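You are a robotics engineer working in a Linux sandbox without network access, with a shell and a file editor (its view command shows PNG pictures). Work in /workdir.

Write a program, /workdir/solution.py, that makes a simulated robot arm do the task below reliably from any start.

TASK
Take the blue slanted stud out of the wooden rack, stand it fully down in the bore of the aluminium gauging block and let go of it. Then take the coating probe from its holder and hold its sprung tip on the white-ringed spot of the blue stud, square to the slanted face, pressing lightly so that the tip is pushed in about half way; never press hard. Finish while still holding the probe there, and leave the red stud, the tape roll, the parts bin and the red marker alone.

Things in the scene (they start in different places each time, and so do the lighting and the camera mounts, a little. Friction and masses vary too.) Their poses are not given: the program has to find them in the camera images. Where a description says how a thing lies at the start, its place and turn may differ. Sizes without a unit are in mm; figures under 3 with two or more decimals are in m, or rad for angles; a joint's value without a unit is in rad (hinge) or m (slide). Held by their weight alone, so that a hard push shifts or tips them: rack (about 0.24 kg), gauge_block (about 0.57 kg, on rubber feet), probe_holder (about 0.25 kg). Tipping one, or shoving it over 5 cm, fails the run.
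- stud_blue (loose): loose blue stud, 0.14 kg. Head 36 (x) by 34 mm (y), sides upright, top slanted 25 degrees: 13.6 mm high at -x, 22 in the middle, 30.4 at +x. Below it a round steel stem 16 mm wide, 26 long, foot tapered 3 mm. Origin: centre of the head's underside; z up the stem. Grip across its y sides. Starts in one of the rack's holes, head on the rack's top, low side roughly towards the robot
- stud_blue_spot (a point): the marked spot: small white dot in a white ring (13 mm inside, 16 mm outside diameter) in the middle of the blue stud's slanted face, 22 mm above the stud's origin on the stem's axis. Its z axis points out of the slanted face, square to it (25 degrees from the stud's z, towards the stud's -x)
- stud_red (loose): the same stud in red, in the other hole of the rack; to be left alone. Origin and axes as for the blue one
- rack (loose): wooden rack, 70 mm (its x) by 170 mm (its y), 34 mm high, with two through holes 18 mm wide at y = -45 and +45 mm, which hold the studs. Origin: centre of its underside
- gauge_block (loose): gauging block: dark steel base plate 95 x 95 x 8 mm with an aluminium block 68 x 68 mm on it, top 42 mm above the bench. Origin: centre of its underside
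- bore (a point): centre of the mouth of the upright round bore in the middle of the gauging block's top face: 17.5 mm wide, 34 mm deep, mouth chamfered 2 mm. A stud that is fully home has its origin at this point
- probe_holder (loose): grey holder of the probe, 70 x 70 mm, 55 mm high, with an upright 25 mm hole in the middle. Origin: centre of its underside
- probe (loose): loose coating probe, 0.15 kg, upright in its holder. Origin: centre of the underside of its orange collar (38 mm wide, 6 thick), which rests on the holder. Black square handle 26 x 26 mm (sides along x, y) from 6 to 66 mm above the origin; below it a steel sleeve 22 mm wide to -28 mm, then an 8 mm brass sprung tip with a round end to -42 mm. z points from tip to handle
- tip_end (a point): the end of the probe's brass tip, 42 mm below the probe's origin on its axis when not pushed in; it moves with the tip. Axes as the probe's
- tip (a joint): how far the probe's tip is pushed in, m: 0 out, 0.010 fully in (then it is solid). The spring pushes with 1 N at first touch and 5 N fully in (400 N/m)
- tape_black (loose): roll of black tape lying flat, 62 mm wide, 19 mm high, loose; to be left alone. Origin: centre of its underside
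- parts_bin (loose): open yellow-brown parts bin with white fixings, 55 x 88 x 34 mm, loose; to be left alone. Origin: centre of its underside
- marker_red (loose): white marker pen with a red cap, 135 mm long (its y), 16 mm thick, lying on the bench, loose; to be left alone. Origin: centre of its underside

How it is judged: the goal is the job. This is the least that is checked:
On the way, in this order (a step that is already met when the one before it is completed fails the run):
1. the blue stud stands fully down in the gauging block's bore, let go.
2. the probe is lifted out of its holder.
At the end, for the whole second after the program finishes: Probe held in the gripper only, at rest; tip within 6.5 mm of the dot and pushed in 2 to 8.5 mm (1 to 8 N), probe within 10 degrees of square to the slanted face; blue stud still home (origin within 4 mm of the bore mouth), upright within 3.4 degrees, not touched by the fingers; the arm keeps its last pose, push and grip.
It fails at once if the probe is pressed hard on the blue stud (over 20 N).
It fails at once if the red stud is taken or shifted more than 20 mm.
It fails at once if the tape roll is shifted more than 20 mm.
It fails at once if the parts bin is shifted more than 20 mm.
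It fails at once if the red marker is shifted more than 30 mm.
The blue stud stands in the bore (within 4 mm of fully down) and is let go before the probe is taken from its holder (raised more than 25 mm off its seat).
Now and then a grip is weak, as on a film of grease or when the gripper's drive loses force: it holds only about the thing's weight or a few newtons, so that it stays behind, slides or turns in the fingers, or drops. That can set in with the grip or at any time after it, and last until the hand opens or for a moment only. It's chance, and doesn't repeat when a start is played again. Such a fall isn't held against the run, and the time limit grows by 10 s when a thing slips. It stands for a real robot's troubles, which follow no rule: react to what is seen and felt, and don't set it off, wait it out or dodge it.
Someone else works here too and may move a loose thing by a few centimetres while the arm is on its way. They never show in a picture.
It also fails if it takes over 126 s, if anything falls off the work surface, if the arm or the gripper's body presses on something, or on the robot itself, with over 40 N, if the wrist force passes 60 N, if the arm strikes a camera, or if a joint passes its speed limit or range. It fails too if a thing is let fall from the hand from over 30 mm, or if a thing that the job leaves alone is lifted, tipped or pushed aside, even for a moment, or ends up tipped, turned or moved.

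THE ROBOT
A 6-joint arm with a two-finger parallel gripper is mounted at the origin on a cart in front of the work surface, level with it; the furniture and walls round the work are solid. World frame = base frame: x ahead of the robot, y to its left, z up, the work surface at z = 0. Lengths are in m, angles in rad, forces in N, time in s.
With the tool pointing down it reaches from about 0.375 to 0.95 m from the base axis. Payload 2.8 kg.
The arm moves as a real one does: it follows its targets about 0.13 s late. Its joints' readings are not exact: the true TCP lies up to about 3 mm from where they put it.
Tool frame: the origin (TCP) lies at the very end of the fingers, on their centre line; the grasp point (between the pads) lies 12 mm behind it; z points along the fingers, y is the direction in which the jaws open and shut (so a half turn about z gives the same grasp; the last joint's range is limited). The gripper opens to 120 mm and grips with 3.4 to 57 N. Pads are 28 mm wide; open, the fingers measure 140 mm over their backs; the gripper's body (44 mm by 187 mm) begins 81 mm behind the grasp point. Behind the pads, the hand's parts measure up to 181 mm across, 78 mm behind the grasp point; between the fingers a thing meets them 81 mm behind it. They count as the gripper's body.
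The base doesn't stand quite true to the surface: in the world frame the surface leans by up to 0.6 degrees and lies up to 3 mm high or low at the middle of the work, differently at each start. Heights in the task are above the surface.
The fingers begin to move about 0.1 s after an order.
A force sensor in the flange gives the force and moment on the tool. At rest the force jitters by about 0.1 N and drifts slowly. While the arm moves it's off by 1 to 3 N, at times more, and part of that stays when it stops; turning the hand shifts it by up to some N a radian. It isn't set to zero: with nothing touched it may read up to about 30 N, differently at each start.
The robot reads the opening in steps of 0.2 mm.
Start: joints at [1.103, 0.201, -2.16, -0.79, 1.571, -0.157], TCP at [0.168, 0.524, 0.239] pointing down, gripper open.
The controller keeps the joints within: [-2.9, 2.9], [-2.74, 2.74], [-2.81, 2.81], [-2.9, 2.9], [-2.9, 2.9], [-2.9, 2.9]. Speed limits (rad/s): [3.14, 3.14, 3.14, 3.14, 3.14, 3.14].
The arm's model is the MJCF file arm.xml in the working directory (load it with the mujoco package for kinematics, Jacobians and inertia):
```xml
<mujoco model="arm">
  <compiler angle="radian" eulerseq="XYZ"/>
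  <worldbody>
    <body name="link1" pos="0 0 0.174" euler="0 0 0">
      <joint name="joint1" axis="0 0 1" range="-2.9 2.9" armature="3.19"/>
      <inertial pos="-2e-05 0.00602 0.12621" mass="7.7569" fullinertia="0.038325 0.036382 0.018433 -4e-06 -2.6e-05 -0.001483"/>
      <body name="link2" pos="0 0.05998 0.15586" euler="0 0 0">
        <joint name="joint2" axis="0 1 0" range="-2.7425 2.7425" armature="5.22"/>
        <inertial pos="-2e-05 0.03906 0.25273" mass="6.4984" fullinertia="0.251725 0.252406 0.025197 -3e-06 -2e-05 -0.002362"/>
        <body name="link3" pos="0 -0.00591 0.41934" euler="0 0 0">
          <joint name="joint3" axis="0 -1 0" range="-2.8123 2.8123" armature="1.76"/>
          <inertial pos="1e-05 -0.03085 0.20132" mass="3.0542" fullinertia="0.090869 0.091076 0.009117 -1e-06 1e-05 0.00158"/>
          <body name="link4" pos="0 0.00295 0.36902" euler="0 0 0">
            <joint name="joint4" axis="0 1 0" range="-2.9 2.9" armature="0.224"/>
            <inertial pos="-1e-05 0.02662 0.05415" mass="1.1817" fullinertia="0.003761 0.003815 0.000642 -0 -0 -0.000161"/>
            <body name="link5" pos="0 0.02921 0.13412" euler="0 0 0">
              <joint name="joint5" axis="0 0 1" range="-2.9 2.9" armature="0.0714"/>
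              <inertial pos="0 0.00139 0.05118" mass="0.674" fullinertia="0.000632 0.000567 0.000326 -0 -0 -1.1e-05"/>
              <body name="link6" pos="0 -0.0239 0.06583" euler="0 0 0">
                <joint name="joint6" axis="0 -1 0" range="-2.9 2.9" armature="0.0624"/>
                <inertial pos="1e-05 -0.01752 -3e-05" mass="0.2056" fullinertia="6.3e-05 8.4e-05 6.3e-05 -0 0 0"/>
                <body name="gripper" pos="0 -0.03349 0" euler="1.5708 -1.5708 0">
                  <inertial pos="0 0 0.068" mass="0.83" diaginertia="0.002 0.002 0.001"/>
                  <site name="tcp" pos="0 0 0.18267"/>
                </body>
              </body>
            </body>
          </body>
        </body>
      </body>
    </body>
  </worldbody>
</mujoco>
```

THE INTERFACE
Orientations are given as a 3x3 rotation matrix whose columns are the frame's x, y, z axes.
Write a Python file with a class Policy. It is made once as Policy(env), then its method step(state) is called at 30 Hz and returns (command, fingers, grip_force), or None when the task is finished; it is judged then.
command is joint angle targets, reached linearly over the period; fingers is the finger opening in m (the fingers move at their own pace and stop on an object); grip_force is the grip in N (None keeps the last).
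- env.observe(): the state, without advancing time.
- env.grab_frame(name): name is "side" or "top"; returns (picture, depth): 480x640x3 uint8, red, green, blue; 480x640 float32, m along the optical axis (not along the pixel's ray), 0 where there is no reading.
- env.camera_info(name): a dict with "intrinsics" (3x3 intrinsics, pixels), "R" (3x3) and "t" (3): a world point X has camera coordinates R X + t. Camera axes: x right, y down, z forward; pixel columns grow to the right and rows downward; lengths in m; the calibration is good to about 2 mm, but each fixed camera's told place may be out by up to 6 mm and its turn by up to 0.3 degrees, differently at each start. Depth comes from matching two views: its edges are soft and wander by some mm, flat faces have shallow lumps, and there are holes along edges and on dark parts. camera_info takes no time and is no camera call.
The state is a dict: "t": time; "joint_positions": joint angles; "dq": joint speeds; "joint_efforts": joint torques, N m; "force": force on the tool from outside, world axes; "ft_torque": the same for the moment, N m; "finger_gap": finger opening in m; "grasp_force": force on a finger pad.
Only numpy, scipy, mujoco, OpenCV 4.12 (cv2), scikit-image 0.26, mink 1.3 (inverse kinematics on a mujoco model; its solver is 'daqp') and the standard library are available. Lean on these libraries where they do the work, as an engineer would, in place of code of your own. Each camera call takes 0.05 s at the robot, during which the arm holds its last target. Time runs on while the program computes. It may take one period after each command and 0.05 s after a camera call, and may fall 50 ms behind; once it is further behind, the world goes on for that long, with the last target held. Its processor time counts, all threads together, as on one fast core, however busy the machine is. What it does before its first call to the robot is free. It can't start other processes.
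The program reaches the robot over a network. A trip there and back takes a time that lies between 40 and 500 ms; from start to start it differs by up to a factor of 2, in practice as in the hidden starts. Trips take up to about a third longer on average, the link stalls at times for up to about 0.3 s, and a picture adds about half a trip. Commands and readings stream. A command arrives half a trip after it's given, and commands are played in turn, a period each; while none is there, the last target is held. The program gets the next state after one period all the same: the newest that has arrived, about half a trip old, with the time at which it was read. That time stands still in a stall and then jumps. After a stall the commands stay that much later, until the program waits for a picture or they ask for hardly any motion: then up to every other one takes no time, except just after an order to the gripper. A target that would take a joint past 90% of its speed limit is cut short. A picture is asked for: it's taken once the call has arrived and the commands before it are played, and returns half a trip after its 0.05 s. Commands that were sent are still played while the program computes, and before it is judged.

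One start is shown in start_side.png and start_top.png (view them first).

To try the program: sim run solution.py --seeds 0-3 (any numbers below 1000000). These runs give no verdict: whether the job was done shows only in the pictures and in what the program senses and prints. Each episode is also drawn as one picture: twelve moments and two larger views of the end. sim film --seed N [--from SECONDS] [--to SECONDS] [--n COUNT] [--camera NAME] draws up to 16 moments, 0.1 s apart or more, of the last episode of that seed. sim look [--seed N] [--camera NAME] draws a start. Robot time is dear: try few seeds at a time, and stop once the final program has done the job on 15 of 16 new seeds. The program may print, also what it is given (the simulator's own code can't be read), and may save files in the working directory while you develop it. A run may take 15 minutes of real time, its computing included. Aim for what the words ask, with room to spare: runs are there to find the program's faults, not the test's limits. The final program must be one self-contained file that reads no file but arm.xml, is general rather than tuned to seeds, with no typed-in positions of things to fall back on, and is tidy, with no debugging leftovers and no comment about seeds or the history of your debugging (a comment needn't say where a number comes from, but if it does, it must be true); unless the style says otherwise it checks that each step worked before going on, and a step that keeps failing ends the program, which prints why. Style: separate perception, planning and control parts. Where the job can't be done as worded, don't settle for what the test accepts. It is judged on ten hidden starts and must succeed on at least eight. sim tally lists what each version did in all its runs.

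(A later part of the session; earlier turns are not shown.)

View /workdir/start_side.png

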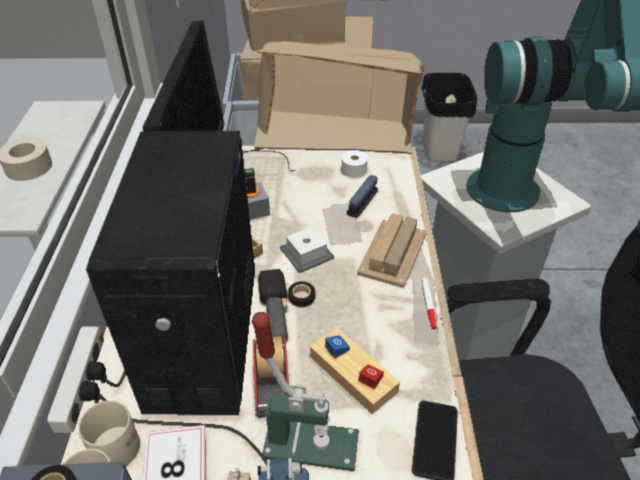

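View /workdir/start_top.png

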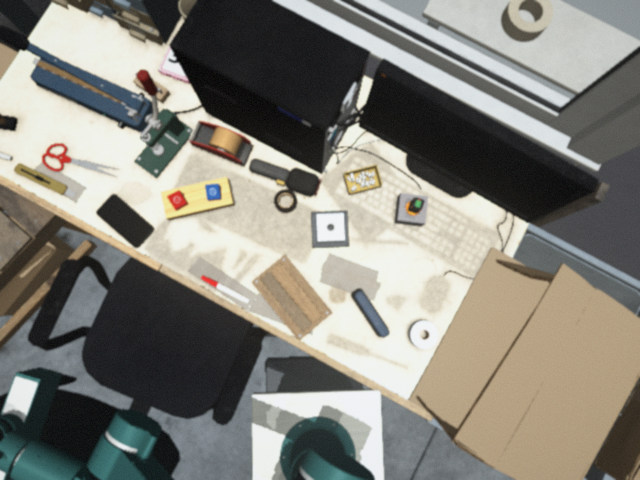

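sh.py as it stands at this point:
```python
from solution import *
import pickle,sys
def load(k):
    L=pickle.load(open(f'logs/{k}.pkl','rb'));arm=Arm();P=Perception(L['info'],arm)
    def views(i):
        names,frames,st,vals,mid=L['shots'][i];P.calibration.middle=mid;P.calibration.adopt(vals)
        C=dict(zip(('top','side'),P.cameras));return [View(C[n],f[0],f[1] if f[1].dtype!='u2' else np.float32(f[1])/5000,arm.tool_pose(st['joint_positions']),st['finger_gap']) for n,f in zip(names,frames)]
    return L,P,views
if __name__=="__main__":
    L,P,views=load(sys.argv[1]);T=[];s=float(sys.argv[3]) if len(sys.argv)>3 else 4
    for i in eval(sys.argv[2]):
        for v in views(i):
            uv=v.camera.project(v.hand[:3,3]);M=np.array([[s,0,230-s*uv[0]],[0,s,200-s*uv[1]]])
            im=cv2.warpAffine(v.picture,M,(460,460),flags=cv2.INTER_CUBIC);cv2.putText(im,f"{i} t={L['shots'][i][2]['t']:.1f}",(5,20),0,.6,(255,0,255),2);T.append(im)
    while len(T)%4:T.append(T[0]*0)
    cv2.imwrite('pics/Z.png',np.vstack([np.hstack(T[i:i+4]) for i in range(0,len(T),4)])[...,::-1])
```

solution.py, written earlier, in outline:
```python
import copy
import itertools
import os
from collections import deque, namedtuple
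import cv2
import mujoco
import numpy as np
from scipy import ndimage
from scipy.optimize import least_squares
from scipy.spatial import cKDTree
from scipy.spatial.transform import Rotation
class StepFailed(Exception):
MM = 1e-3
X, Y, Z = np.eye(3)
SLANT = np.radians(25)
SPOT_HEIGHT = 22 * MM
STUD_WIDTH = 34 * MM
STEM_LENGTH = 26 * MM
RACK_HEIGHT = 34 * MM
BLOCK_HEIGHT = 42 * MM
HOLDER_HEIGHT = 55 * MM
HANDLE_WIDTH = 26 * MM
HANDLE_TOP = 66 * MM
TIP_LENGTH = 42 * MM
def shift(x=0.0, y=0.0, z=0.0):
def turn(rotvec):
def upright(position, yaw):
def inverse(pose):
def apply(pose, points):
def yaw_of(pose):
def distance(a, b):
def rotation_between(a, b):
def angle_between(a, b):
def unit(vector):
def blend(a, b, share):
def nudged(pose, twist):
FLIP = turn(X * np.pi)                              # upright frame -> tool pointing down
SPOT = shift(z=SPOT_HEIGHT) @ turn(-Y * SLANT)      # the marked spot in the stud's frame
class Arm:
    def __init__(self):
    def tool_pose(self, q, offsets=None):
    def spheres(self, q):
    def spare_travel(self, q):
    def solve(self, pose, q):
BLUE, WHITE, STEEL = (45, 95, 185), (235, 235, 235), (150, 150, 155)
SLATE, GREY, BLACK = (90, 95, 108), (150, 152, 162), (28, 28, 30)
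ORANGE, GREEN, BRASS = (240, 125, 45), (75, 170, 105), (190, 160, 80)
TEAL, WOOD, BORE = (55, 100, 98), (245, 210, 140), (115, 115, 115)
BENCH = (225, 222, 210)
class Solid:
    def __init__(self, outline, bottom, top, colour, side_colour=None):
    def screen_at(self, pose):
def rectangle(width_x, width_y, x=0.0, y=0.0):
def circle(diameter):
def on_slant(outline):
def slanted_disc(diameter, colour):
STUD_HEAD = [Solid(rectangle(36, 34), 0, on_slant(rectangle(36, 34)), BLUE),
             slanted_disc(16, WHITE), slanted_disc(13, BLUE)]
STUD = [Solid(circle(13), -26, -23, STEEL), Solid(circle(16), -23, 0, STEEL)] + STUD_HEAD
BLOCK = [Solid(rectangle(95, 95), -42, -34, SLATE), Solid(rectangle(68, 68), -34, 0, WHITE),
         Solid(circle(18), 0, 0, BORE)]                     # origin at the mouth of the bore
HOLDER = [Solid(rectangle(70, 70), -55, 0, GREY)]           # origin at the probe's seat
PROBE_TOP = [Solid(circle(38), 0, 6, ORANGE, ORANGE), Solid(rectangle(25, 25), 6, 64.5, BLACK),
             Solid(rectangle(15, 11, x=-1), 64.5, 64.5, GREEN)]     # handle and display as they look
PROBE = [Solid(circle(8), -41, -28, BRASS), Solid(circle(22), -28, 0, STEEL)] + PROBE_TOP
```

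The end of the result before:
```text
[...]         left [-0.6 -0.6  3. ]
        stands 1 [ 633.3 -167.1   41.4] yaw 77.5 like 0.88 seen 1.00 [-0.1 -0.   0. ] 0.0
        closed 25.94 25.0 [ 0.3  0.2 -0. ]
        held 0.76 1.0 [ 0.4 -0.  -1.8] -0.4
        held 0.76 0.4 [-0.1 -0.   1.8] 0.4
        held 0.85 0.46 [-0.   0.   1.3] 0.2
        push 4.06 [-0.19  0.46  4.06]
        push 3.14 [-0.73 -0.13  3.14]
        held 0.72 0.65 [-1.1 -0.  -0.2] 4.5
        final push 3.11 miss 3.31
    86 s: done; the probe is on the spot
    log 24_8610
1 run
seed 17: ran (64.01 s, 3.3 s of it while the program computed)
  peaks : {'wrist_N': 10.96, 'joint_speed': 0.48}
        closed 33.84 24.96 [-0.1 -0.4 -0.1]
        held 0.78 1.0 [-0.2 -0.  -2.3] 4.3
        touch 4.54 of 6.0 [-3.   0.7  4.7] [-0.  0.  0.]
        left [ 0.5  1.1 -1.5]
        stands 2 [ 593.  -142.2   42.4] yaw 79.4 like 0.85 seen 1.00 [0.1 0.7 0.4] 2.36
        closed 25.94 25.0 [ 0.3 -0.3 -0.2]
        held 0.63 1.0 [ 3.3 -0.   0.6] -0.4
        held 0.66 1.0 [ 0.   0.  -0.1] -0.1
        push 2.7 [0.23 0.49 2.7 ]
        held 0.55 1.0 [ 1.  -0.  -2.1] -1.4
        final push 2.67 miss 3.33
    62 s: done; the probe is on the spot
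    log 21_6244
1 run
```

```bash
cd /workdir; python - <<'E'
from sh import *
T=[]
for k,ii in (('21_6244',(4,-3,-2,-1)),('23_7242',(-4,-3,-2,-1)),('24_8610',(-4,-3,-2,-1))):
    L,P,views=load(k)
    for i in ii:
        v=views(i)[-1]
        uv=v.camera.project(v.hand[:3,3]);s=5;M=np.array([[s,0,230-s*uv[0]],[0,s,230-s*uv[1]]])
        im=cv2.warpAffine(v.picture,M,(460,460),flags=cv2.INTER_CUBIC)
        p=v.hand@shift(z=-.0085)
        if i<0:
          for so in PROBE[:3]:
            u=v.camera.project(apply(p,so.vertices))*s+M[:,2];cv2.polylines(im,[cv2.convexHull(u.astype('i4'))],True,(255,0,255),1)
        T.append(im)
cv2.imwrite('pics/Z.png',np.vstack([np.hstack(T[i:i+4]) for i in range(0,len(T),4)])[...,::-1])
E
grep -h choose out/17.txt out/12.txt
```

View /workdir/pics/Z.png

```text
        choose stand back 1.77 16
        choose grasp the stud 1.23 2
        choose stand the stud in the bore 0.01 12
        choose stand back 0.95 12
        choose grasp the probe 0.72 15
        choose hold the probe on the spot -0.33 15
        choose stand back 2.16 16
        choose grasp the stud 0.98 2
        choose stand back 1.79 8
        choose stand the stud in the bore -0.48 9
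        choose stand back 1.19 8
        choose grasp the probe 0.48 15
        choose stand back 0.25 10
        choose hold the probe on the spot -0.42 11
```

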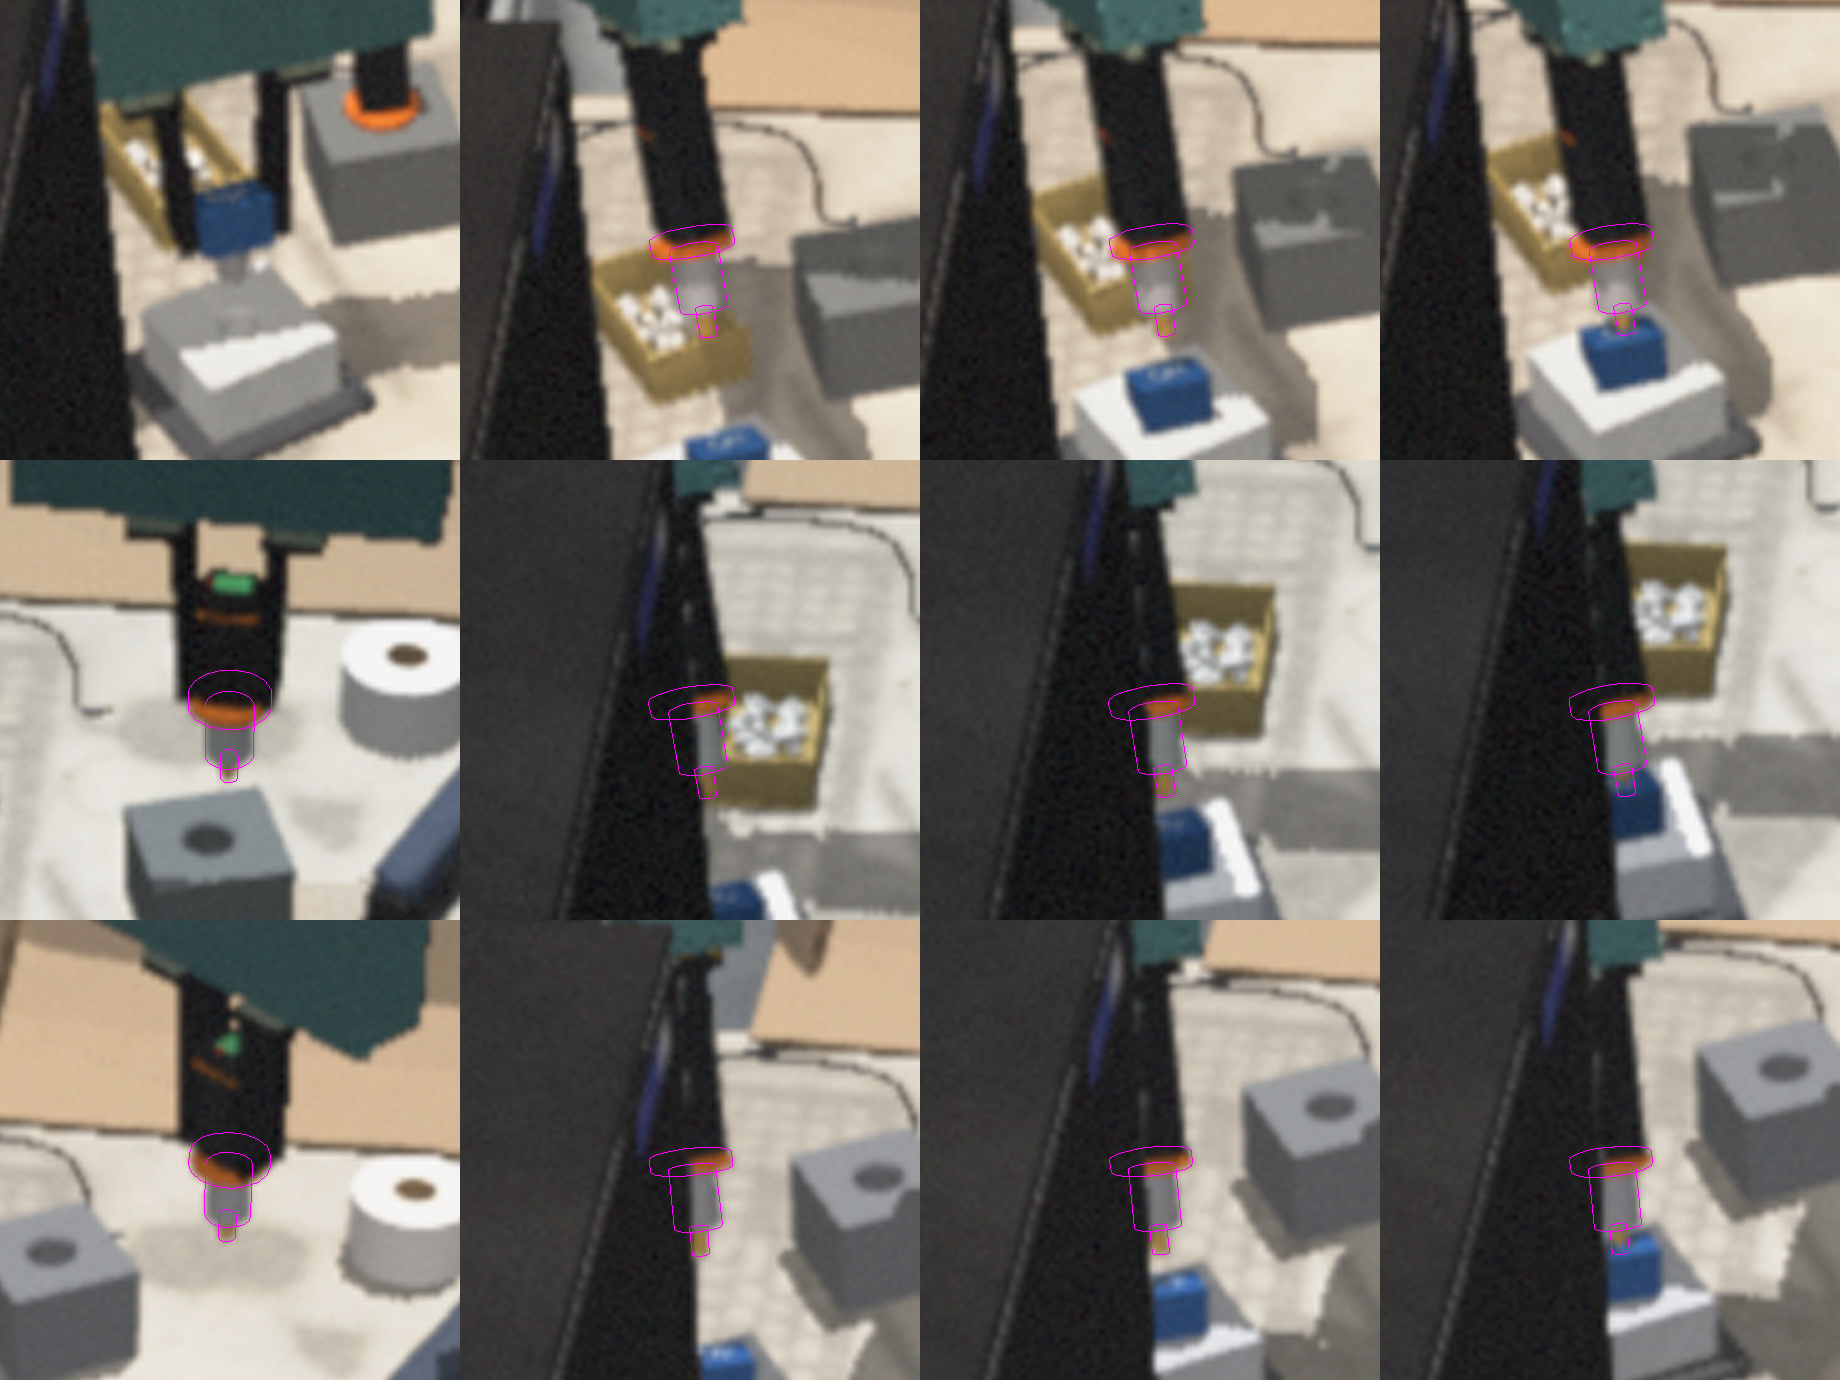

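```bash
cd /workdir; cat > t6.py <<'E'
import solution,os
from sh import *
from multiprocessing import Pool
solution.trace=lambda *a:None
PL=[Solid(circle(8), -41, -28, BRASS), Solid(circle(22), -28, 0, STEEL),Solid(circle(38), 0, 6, ORANGE, ORANGE)]
PH=PL+[Solid(rectangle(26,26),6,66,None)]
def one(k):
  L,P,views=load(k);R=[]
  for i,s in enumerate(L['shots']):
    g=s[2]['finger_gap']
    if not(.025<g<.035):continue
    v=views(i)[-1];P.calibration.adopt(L['shots'][min(i+1,len(L['shots'])-1)][3]);tool=P.arm.tool_pose(s[2]['joint_positions']);v.hand=tool@FLIP
    if tool[2,3]<.09:continue
    ax,jaw,az=tool[:3,:3].T;tw=[slide(ax),slide(az),spin(jaw,.03)];c=abs(jaw@unit(v.camera.centre-tool[:3,3]))
    if g>.03: ex=tool@inverse(STUD_GRASP);subs=[Subject(STUD,place='held'),Subject(STUD,place='between')];end=-.026
    else: ex=v.hand@shift(z=-.0085);subs=[Subject(PROBE,place='held'),Subject(PH,place='held'),Subject(PH,place='between')];end=-.042
    row=f"{'S' if g>.03 else 'P'} {k:9s} {i:2d} cos {c:.2f} "
    for su in subs:
        f=refine([v],su,ex,tw);d=(apply(f.pose,[0,0,end])-apply(ex,[0,0,end]))@tool[:3,:3]*1e3
        row+=f"| {d[0]:5.1f} {d[2]:5.1f} {np.degrees(rotation_between(ex,f.pose)@jaw):5.1f} l{f.likeness:.2f} s{f.in_sight:.2f} "
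    R.append(row)
  return R
ks=[f[:-4] for f in os.listdir('logs') if '_' in f]
print('\n'.join(sorted(sum(Pool(4).map(one,ks),[]))))
E
python t6.py
```

```text
P 10_5653    8 cos 0.78 |   0.1  -0.2  -0.3 l0.78 s1.00 |   0.1  -0.3  -0.1 l0.87 s1.00 |   0.1  -0.4  -0.4 l0.83 s0.95 
P 10_5653    9 cos 0.78 |   0.2  -0.3  -0.4 l0.76 s1.00 |   0.0  -0.4  -0.8 l0.84 s1.00 |  -0.2  -0.4  -1.4 l0.82 s0.98 
P 10_5653   10 cos 0.77 |   1.1  -0.5   0.9 l0.66 s1.00 |   1.3  -0.9   1.6 l0.66 s1.00 |   1.3  -1.0   1.5 l0.53 s0.95 
P 12_6174    8 cos 0.78 |  -0.9   0.8  -0.2 l0.84 s1.00 |  -0.9   0.8   0.2 l0.91 s1.00 |  -1.0   0.8  -0.4 l0.91 s0.99 
P 12_6174    9 cos 0.78 |  -1.2   0.7  -0.9 l0.85 s1.00 |  -1.2   0.6  -0.5 l0.94 s1.00 |  -1.2   0.5  -0.7 l0.95 s1.00 
P 12_6174   10 cos 0.77 |  -0.6   0.6   0.3 l0.72 s1.00 |  -0.7   0.5   0.3 l0.70 s1.00 |  -0.6   0.2   0.6 l0.64 s0.98 
P 13_5870    8 cos 0.82 |   0.6   0.9  -0.9 l0.76 s1.00 |   0.5   0.9  -0.5 l0.69 s1.00 |   0.5   0.8  -0.9 l0.68 s1.00 
P 13_5870    9 cos 0.80 |  -0.1   0.6  -0.8 l0.74 s1.00 |  -0.1   0.4  -0.1 l0.77 s1.00 |  -0.0   0.5  -0.1 l0.69 s1.00 
P 13_5870   10 cos 0.80 |   0.4   0.3  -0.3 l0.70 s1.00 |  -0.1   0.1  -0.1 l0.69 s1.00 |   1.0  -1.1   3.7 l0.56 s0.93 
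P 14_6778   10 cos 0.80 |  -0.5   0.7  -1.0 l0.76 s1.00 |  -0.4   0.5  -0.7 l0.81 s1.00 |  -0.4   0.5  -0.8 l0.81 s1.00 
P 14_6778   11 cos 0.79 |  -0.5   0.8  -0.6 l0.78 s1.00 |  -0.5   0.5  -0.6 l0.81 s1.00 |  -0.6   0.5  -1.2 l0.76 s1.00 
P 14_6778   12 cos 0.79 |  -0.0   0.1   0.1 l0.67 s1.00 |   0.1  -0.3   0.5 l0.63 s1.00 |   1.1  -1.8   3.0 l0.51 s0.93 
P 17_5639    8 cos 0.79 |   0.1   1.2   0.5 l0.77 s1.00 |   0.2   1.0   1.1 l0.85 s1.00 |   0.1   0.9   0.5 l0.85 s1.00 
P 17_5639    9 cos 0.78 |   0.0   1.3   0.0 l0.80 s1.00 |   0.0   1.1   0.2 l0.90 s1.00 |  -0.0   1.1  -0.0 l0.91 s0.98 
P 17_5639   10 cos 0.78 |  -0.1   1.6  -0.1 l0.68 s1.00 |   0.1   1.4   0.4 l0.65 s1.00 |  -0.0   1.2   0.3 l0.58 s1.00 
P 18_6226   10 cos 0.79 |  -0.4   0.2  -0.5 l0.81 s1.00 |  -0.3  -0.0  -0.1 l0.92 s1.00 |  -0.5   0.0  -0.8 l0.91 s0.98 
P 18_6226   11 cos 0.78 |  -0.2   0.1  -0.2 l0.81 s1.00 |  -0.2  -0.2  -0.0 l0.93 s1.00 |  -0.2  -0.2  -0.3 l0.92 s0.96 
P 18_6226   12 cos 0.78 |  -0.2  -0.0   0.1 l0.69 s1.00 |  -0.1  -0.6   0.2 l0.69 s1.00 |   0.6  -1.1   1.7 l0.60 s0.94 
P 19_6722   10 cos 0.80 |   0.1   0.5  -0.6 l0.70 s1.00 |   0.1   0.5  -0.3 l0.70 s1.00 |  -0.1   0.2  -1.2 l0.60 s1.00 
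P 19_6722   11 cos 0.80 |  -1.3   0.3  -1.7 l0.73 s1.00 |  -1.7   0.9  -2.9 l0.72 s1.00 |  -2.3   1.1  -4.5 l0.65 s1.00 
P 19_6722   12 cos 0.79 |  -0.0   0.1   0.0 l0.60 s1.00 |   0.5  -0.7   1.4 l0.55 s1.00 |   1.0  -1.7   3.3 l0.39 s0.94 
P 20_7080   10 cos 0.79 |   0.0  -1.6  -0.3 l0.77 s1.00 |   0.1  -1.6  -0.0 l0.88 s1.00 |   0.0  -1.7  -0.2 l0.86 s0.94 
P 20_7080   11 cos 0.78 |   0.3  -1.6   0.2 l0.76 s1.00 |   0.4  -1.7   0.4 l0.85 s1.00 |   0.4  -1.5   0.2 l0.81 s0.95 
P 20_7080   12 cos 0.77 |   0.2  -1.5  -0.0 l0.62 s1.00 |   0.4  -2.0   0.2 l0.62 s1.00 |   0.8  -3.1   1.3 l0.48 s0.91 
P 21_6244    8 cos 0.96 |   2.9   0.7  -0.5 l0.62 s1.00 |   4.9  -0.1   2.6 l0.40 s1.00 |   6.3  -0.3   3.4 l0.37 s1.00 
P 21_6244    9 cos 0.96 |   3.2  -1.7  -0.4 l0.62 s1.00 |   2.7  -1.4  -1.5 l0.63 s1.00 |   2.8  -1.5  -2.0 l0.45 s0.94 
P 21_6244   10 cos 0.96 |   1.7  -1.5  -1.3 l0.58 s1.00 |   2.8   0.0  -0.4 l0.55 s1.00 |   2.3  -0.7   1.6 l0.33 s0.96 
P 22_6718   10 cos 0.94 |  -0.5   0.7   0.2 l0.85 s1.00 |  -0.5   0.2   0.1 l0.78 s1.00 |  -0.6   0.2  -0.2 l0.77 s0.97 
P 22_6718   11 cos 0.94 |  -0.8   0.1  -0.6 l0.82 s1.00 |  -0.7  -0.3  -0.7 l0.79 s1.00 |  -0.6  -0.5  -0.0 l0.75 s0.98 
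P 22_6718   12 cos 0.93 |  -2.2  -0.7  -3.6 l0.72 s1.00 |  -2.0  -0.3  -3.1 l0.61 s1.00 |  -1.3  -1.2  -1.4 l0.46 s0.96 
P 23_7242    9 cos 0.13 |   2.5  -3.1   0.0 l0.61 s1.00 |   1.6  -2.9  -0.8 l0.90 s1.00 |   4.3  -4.5   1.6 l0.88 s0.92 
P 23_7242   10 cos 0.97 |  -6.5   3.0  -5.2 l0.35 s0.46 |  -0.0  -0.2   5.1 l0.41 s0.48 |   9.5  -7.7  26.3 l0.36 s0.38 
P 23_7242   11 cos 0.97 |   0.9   0.4  -1.4 l0.69 s0.30 |   0.8   0.0  -1.4 l0.68 s0.48 |  -1.7  -0.2  -9.7 l0.46 s0.37 
P 23_7242   12 cos 0.96 | -12.0   1.4 -21.3 l0.37 s0.31 | -12.4   2.2 -22.2 l0.17 s0.72 | -13.5   0.4 -26.0 l0.13 s0.65 
P 24_8610   14 cos 0.58 |   0.1  -1.8  -0.4 l0.76 s1.00 |   0.1  -2.1  -0.7 l0.92 s1.00 |   0.0  -2.1  -0.9 l0.90 s0.84 
P 24_8610   15 cos 0.98 |   0.2  -0.0  -0.0 l0.76 s0.40 |   0.3  -0.1   0.3 l0.76 s0.48 |   0.4  -0.2   0.8 l0.76 s0.47 
P 24_8610   16 cos 0.98 |   0.3  -0.3   0.1 l0.84 s0.48 |   0.2  -0.4  -0.1 l0.83 s0.67 |   0.3  -0.7   0.3 l0.77 s0.60 
P 24_8610   17 cos 0.97 |   2.2   0.3   3.3 l0.61 s0.59 |   1.3  -0.7   1.8 l0.65 s0.62 |   1.9  -4.0   4.0 l0.43 s0.55 
P 5_5925     8 cos 0.80 |   0.6  -1.0  -0.3 l0.87 s1.00 |   0.7  -1.2  -0.1 l0.94 s1.00 |   0.5  -1.2  -0.2 l0.93 s0.94 
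P 5_5925     9 cos 0.79 |   0.2  -1.0  -0.8 l0.85 s1.00 |   0.2  -1.2  -0.7 l0.92 s1.00 |   0.2  -1.3  -0.5 l0.90 s0.96 
P 5_5925    10 cos 0.78 |   0.5  -0.2  -0.7 l0.64 s1.00 |   0.4  -0.9  -0.6 l0.62 s1.00 |   1.4  -1.9   1.2 l0.51 s0.94 
P 6_5556     8 cos 0.77 |   0.2   0.0  -0.1 l0.72 s1.00 |   0.3  -0.2   0.4 l0.78 s1.00 |   0.1   0.6  -0.7 l0.69 s0.99 
P 6_5556     9 cos 0.77 |  -0.4  -0.3  -0.4 l0.72 s1.00 |  -0.4  -0.4  -0.2 l0.80 s1.00 |  -0.2  -0.7   0.2 l0.76 s0.97 
P 6_5556    10 cos 0.76 |  -0.4   0.3  -0.8 l0.62 s1.00 |  -0.0  -0.4   0.1 l0.60 s1.00 |   0.7  -0.8   1.9 l0.52 s0.95 
P 7_6545    10 cos 0.80 |   0.8   0.3   0.9 l0.80 s1.00 |   0.9   0.2   1.1 l0.93 s1.00 |   0.8   0.3   0.9 l0.94 s1.00 
P 7_6545    11 cos 0.80 |   0.5  -0.0   0.3 l0.84 s1.00 |   0.7  -0.2   0.8 l0.94 s1.00 |   0.7  -0.2   0.8 l0.94 s0.98 
P 7_6545    12 cos 0.79 |   0.2   0.4  -0.1 l0.65 s1.00 |   0.3  -0.5   0.1 l0.62 s1.00 |   0.2  -0.1  -0.0 l0.46 s0.97 
P 8_6689    10 cos 0.79 |  -0.1  -0.3   0.1 l0.70 s1.00 |  -0.1   0.0   1.2 l0.75 s1.00 |   0.1  -0.6   0.5 l0.65 s0.98 
P 8_6689    11 cos 0.78 |  -0.6  -0.7   0.5 l0.70 s1.00 |  -0.8  -0.5   3.4 l0.72 s1.00 |  -0.4  -1.1   3.8 l0.67 s0.96 
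P 8_6689    12 cos 0.78 |  -2.7  -1.2   1.4 l0.61 s1.00 |  -6.2   0.9  -3.9 l0.41 s1.00 |  -2.7  -0.9   2.1 l0.44 s0.97 
P 9_6038     8 cos 0.79 |   0.1   0.9  -0.5 l0.76 s1.00 |   0.2   0.8  -0.1 l0.75 s1.00 |   0.1   0.7  -0.1 l0.71 s1.00 
P 9_6038     9 cos 0.79 |  -0.3   0.3  -0.6 l0.78 s1.00 |  -0.3  -0.0  -0.3 l0.80 s1.00 |  -0.5   0.3  -0.9 l0.78 s0.98 
P 9_6038    10 cos 0.78 |   0.4  -0.1   0.8 l0.70 s1.00 |   0.8  -0.8   1.5 l0.71 s1.00 |   1.6  -1.5   3.2 l0.69 s0.95 
S 10_5653    4 cos 0.54 |  -1.4   3.7   0.2 l0.79 s1.00 |   4.8  -4.9   0.2 l0.52 s0.54 
S 11_5209    4 cos 0.56 |   0.0  -1.2   1.3 l0.64 s1.00 |   3.1  -7.1  -0.9 l0.45 s0.55 
S 11_5209    5 cos 0.66 |  -6.5   3.7  -4.5 l0.48 s1.00 |  -8.2  -2.8 -13.3 l0.50 s0.39 
S 11_5209    6 cos 0.55 |  -0.6  -1.7   0.7 l0.62 s1.00 |   2.1  -8.2  -2.6 l0.43 s0.51 
S 12_6174    4 cos 0.56 |   0.2  -3.4  -0.1 l0.72 s1.00 |   1.0  -1.2   4.0 l0.69 s0.47 
S 13_5870    4 cos 0.56 |  -0.3   1.8   2.8 l0.72 s1.00 |   9.1  -5.1   7.7 l0.64 s0.60 
S 14_6778    4 cos 0.57 |  -1.7   0.1  -1.2 l0.78 s1.00 |   0.5  -4.1  -2.8 l0.67 s0.53 
S 14_6778    5 cos 0.69 |  -1.4   0.1  -0.9 l0.83 s1.00 |  -1.4  -2.5  -2.7 l0.77 s0.36 
S 14_6778    6 cos 0.57 |  -2.5   0.2  -1.7 l0.79 s1.00 |   0.1  -4.1  -3.1 l0.64 s0.48 
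S 15_3966    6 cos 0.55 |   0.9  -3.2  -1.5 l0.81 s0.23 |   0.0   0.0   0.0 l0.00 s0.00 
S 15_3966    7 cos 0.54 |   1.5  -4.3  -0.7 l0.79 s0.21 |   0.0   0.0   0.0 l0.00 s0.00 
S 15_3966    8 cos 0.54 |   0.0   0.0   0.0 l0.00 s0.00 |   0.0   0.0   0.0 l0.00 s0.00 
S 15_3966    9 cos 0.54 |   0.7  -3.4  -1.3 l0.77 s0.19 |   0.0   0.0   0.0 l0.00 s0.00 
S 16_2909    4 cos 0.56 |   4.6  -2.5   1.9 l0.62 s0.43 |   0.0   0.0   0.0 l0.00 s0.00 
S 16_2909    5 cos 0.56 |   4.0  -2.3   8.5 l0.71 s0.36 |   0.0   0.0   0.0 l0.00 s0.00 
S 16_2909    6 cos 0.56 |   4.4  -3.6   6.7 l0.80 s0.22 |   0.0   0.0   0.0 l0.00 s0.00 
S 16_2909    7 cos 0.56 |   5.1  -3.1   7.2 l0.64 s0.40 |   0.0   0.0   0.0 l0.00 s0.00 
S 17_5639    4 cos 0.55 |  -0.6   0.0   2.8 l0.78 s1.00 |   3.5  -7.7  -0.4 l0.61 s0.52 
S 18_6226    4 cos 0.55 |  -1.5   0.2   0.8 l0.83 s1.00 |   0.6  -3.3  -0.1 l0.77 s0.50 
S 18_6226    5 cos 0.66 |  -0.4  -0.2   1.3 l0.84 s1.00 |   1.6  -5.0  -0.0 l0.74 s0.40 
S 18_6226    6 cos 0.55 |  -1.0  -1.4  -0.1 l0.82 s1.00 |   1.6  -6.2  -1.7 l0.70 s0.50 
S 19_6722    6 cos 0.55 |   2.7  -1.7   4.6 l0.73 s1.00 |  13.5  -4.2   9.1 l0.39 s0.63 
S 20_7080    4 cos 0.54 |  -2.2  -3.5  -4.6 l0.75 s1.00 |  -2.7  -7.3  -9.3 l0.69 s0.49 
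S 20_7080    5 cos 0.67 |  -0.3  -2.4  -1.1 l0.87 s1.00 |   0.7  -4.6  -1.4 l0.82 s0.37 
S 20_7080    6 cos 0.54 |   2.3  -0.1   6.3 l0.76 s1.00 |  -1.1  -8.2  -7.8 l0.69 s0.53 
S 21_6244    4 cos 0.18 |   1.9  -2.3   4.3 l0.78 s1.00 |   5.3  -3.9   6.6 l0.72 s0.73 
S 22_6718    4 cos 0.27 |   1.9  -1.0   5.4 l0.63 s1.00 |   3.2  -1.8   5.8 l0.66 s0.68 
S 22_6718    5 cos 0.02 |  -2.2   1.9   4.4 l0.65 s1.00 |   4.0  -2.7   6.1 l0.63 s0.83 
S 22_6718    6 cos 0.27 |   2.4  -1.3   5.8 l0.64 s1.00 |   4.5  -2.7   6.5 l0.63 s0.70 
S 23_7242    4 cos 0.16 |   0.7  -0.2   2.6 l0.82 s1.00 |   1.5  -0.3   3.3 l0.77 s0.77 
S 23_7242    5 cos 0.14 |  -2.7   0.1  -0.7 l0.85 s0.53 |  -0.0  -0.5   2.2 l0.75 s0.49 
S 24_8610    6 cos 0.17 |   2.3  -1.8   5.8 l0.84 s1.00 |   3.5  -2.4   6.5 l0.79 s0.76 
S 24_8610    7 cos 0.14 |  -4.4   3.4   2.1 l0.77 s0.57 |  -2.3   2.2   4.2 l0.66 s0.52 
S 24_8610    8 cos 0.17 |   2.8  -2.0   5.9 l0.84 s1.00 |   4.5  -2.6   7.1 l0.78 s0.76 
S 24_8610    9 cos 0.14 |  -2.5   2.7   4.3 l0.80 s0.64 |   0.8   0.2   5.7 l0.71 s0.58 
S 24_8610   10 cos 0.14 |  -3.2   3.0   4.1 l0.85 s0.56 |   1.2  -0.8   5.2 l0.73 s0.53 
S 5_5925     4 cos 0.55 |  -1.3  -0.8  -0.0 l0.78 s1.00 |   1.6  -6.6  -2.8 l0.59 s0.52 
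S 6_5556     4 cos 0.56 |  -0.0  -2.4   0.5 l0.83 s1.00 |   1.1  -1.2   4.3 l0.76 s0.46 
S 7_6545     4 cos 0.56 |  -0.5  -2.0   1.4 l0.78 s1.00 |   0.3  -3.4   1.0 l0.76 s0.50 
S 7_6545     5 cos 0.70 |   1.2  -1.3   3.6 l0.85 s1.00 |   0.8  -2.8   1.3 l0.81 s0.35 
S 7_6545     6 cos 0.55 |  -0.7  -1.2   1.7 l0.78 s1.00 |   0.2  -4.4  -0.7 l0.73 s0.51 
S 8_6689     4 cos 0.56 |   0.6   1.3   1.3 l0.78 s1.00 |   0.0   2.7   2.1 l0.73 s0.49 
S 8_6689     5 cos 0.70 |  -0.5   0.9   1.4 l0.72 s1.00 |   5.1  -4.5   5.9 l0.61 s0.38 
S 8_6689     6 cos 0.56 |   0.3   1.1   0.8 l0.72 s1.00 |  -1.5   3.5   1.2 l0.68 s0.46 
S 9_6038     4 cos 0.56 |  -1.5  -2.4  -1.8 l0.76 s1.00 |  -1.2  -0.2   0.8 l0.77 s0.49
```

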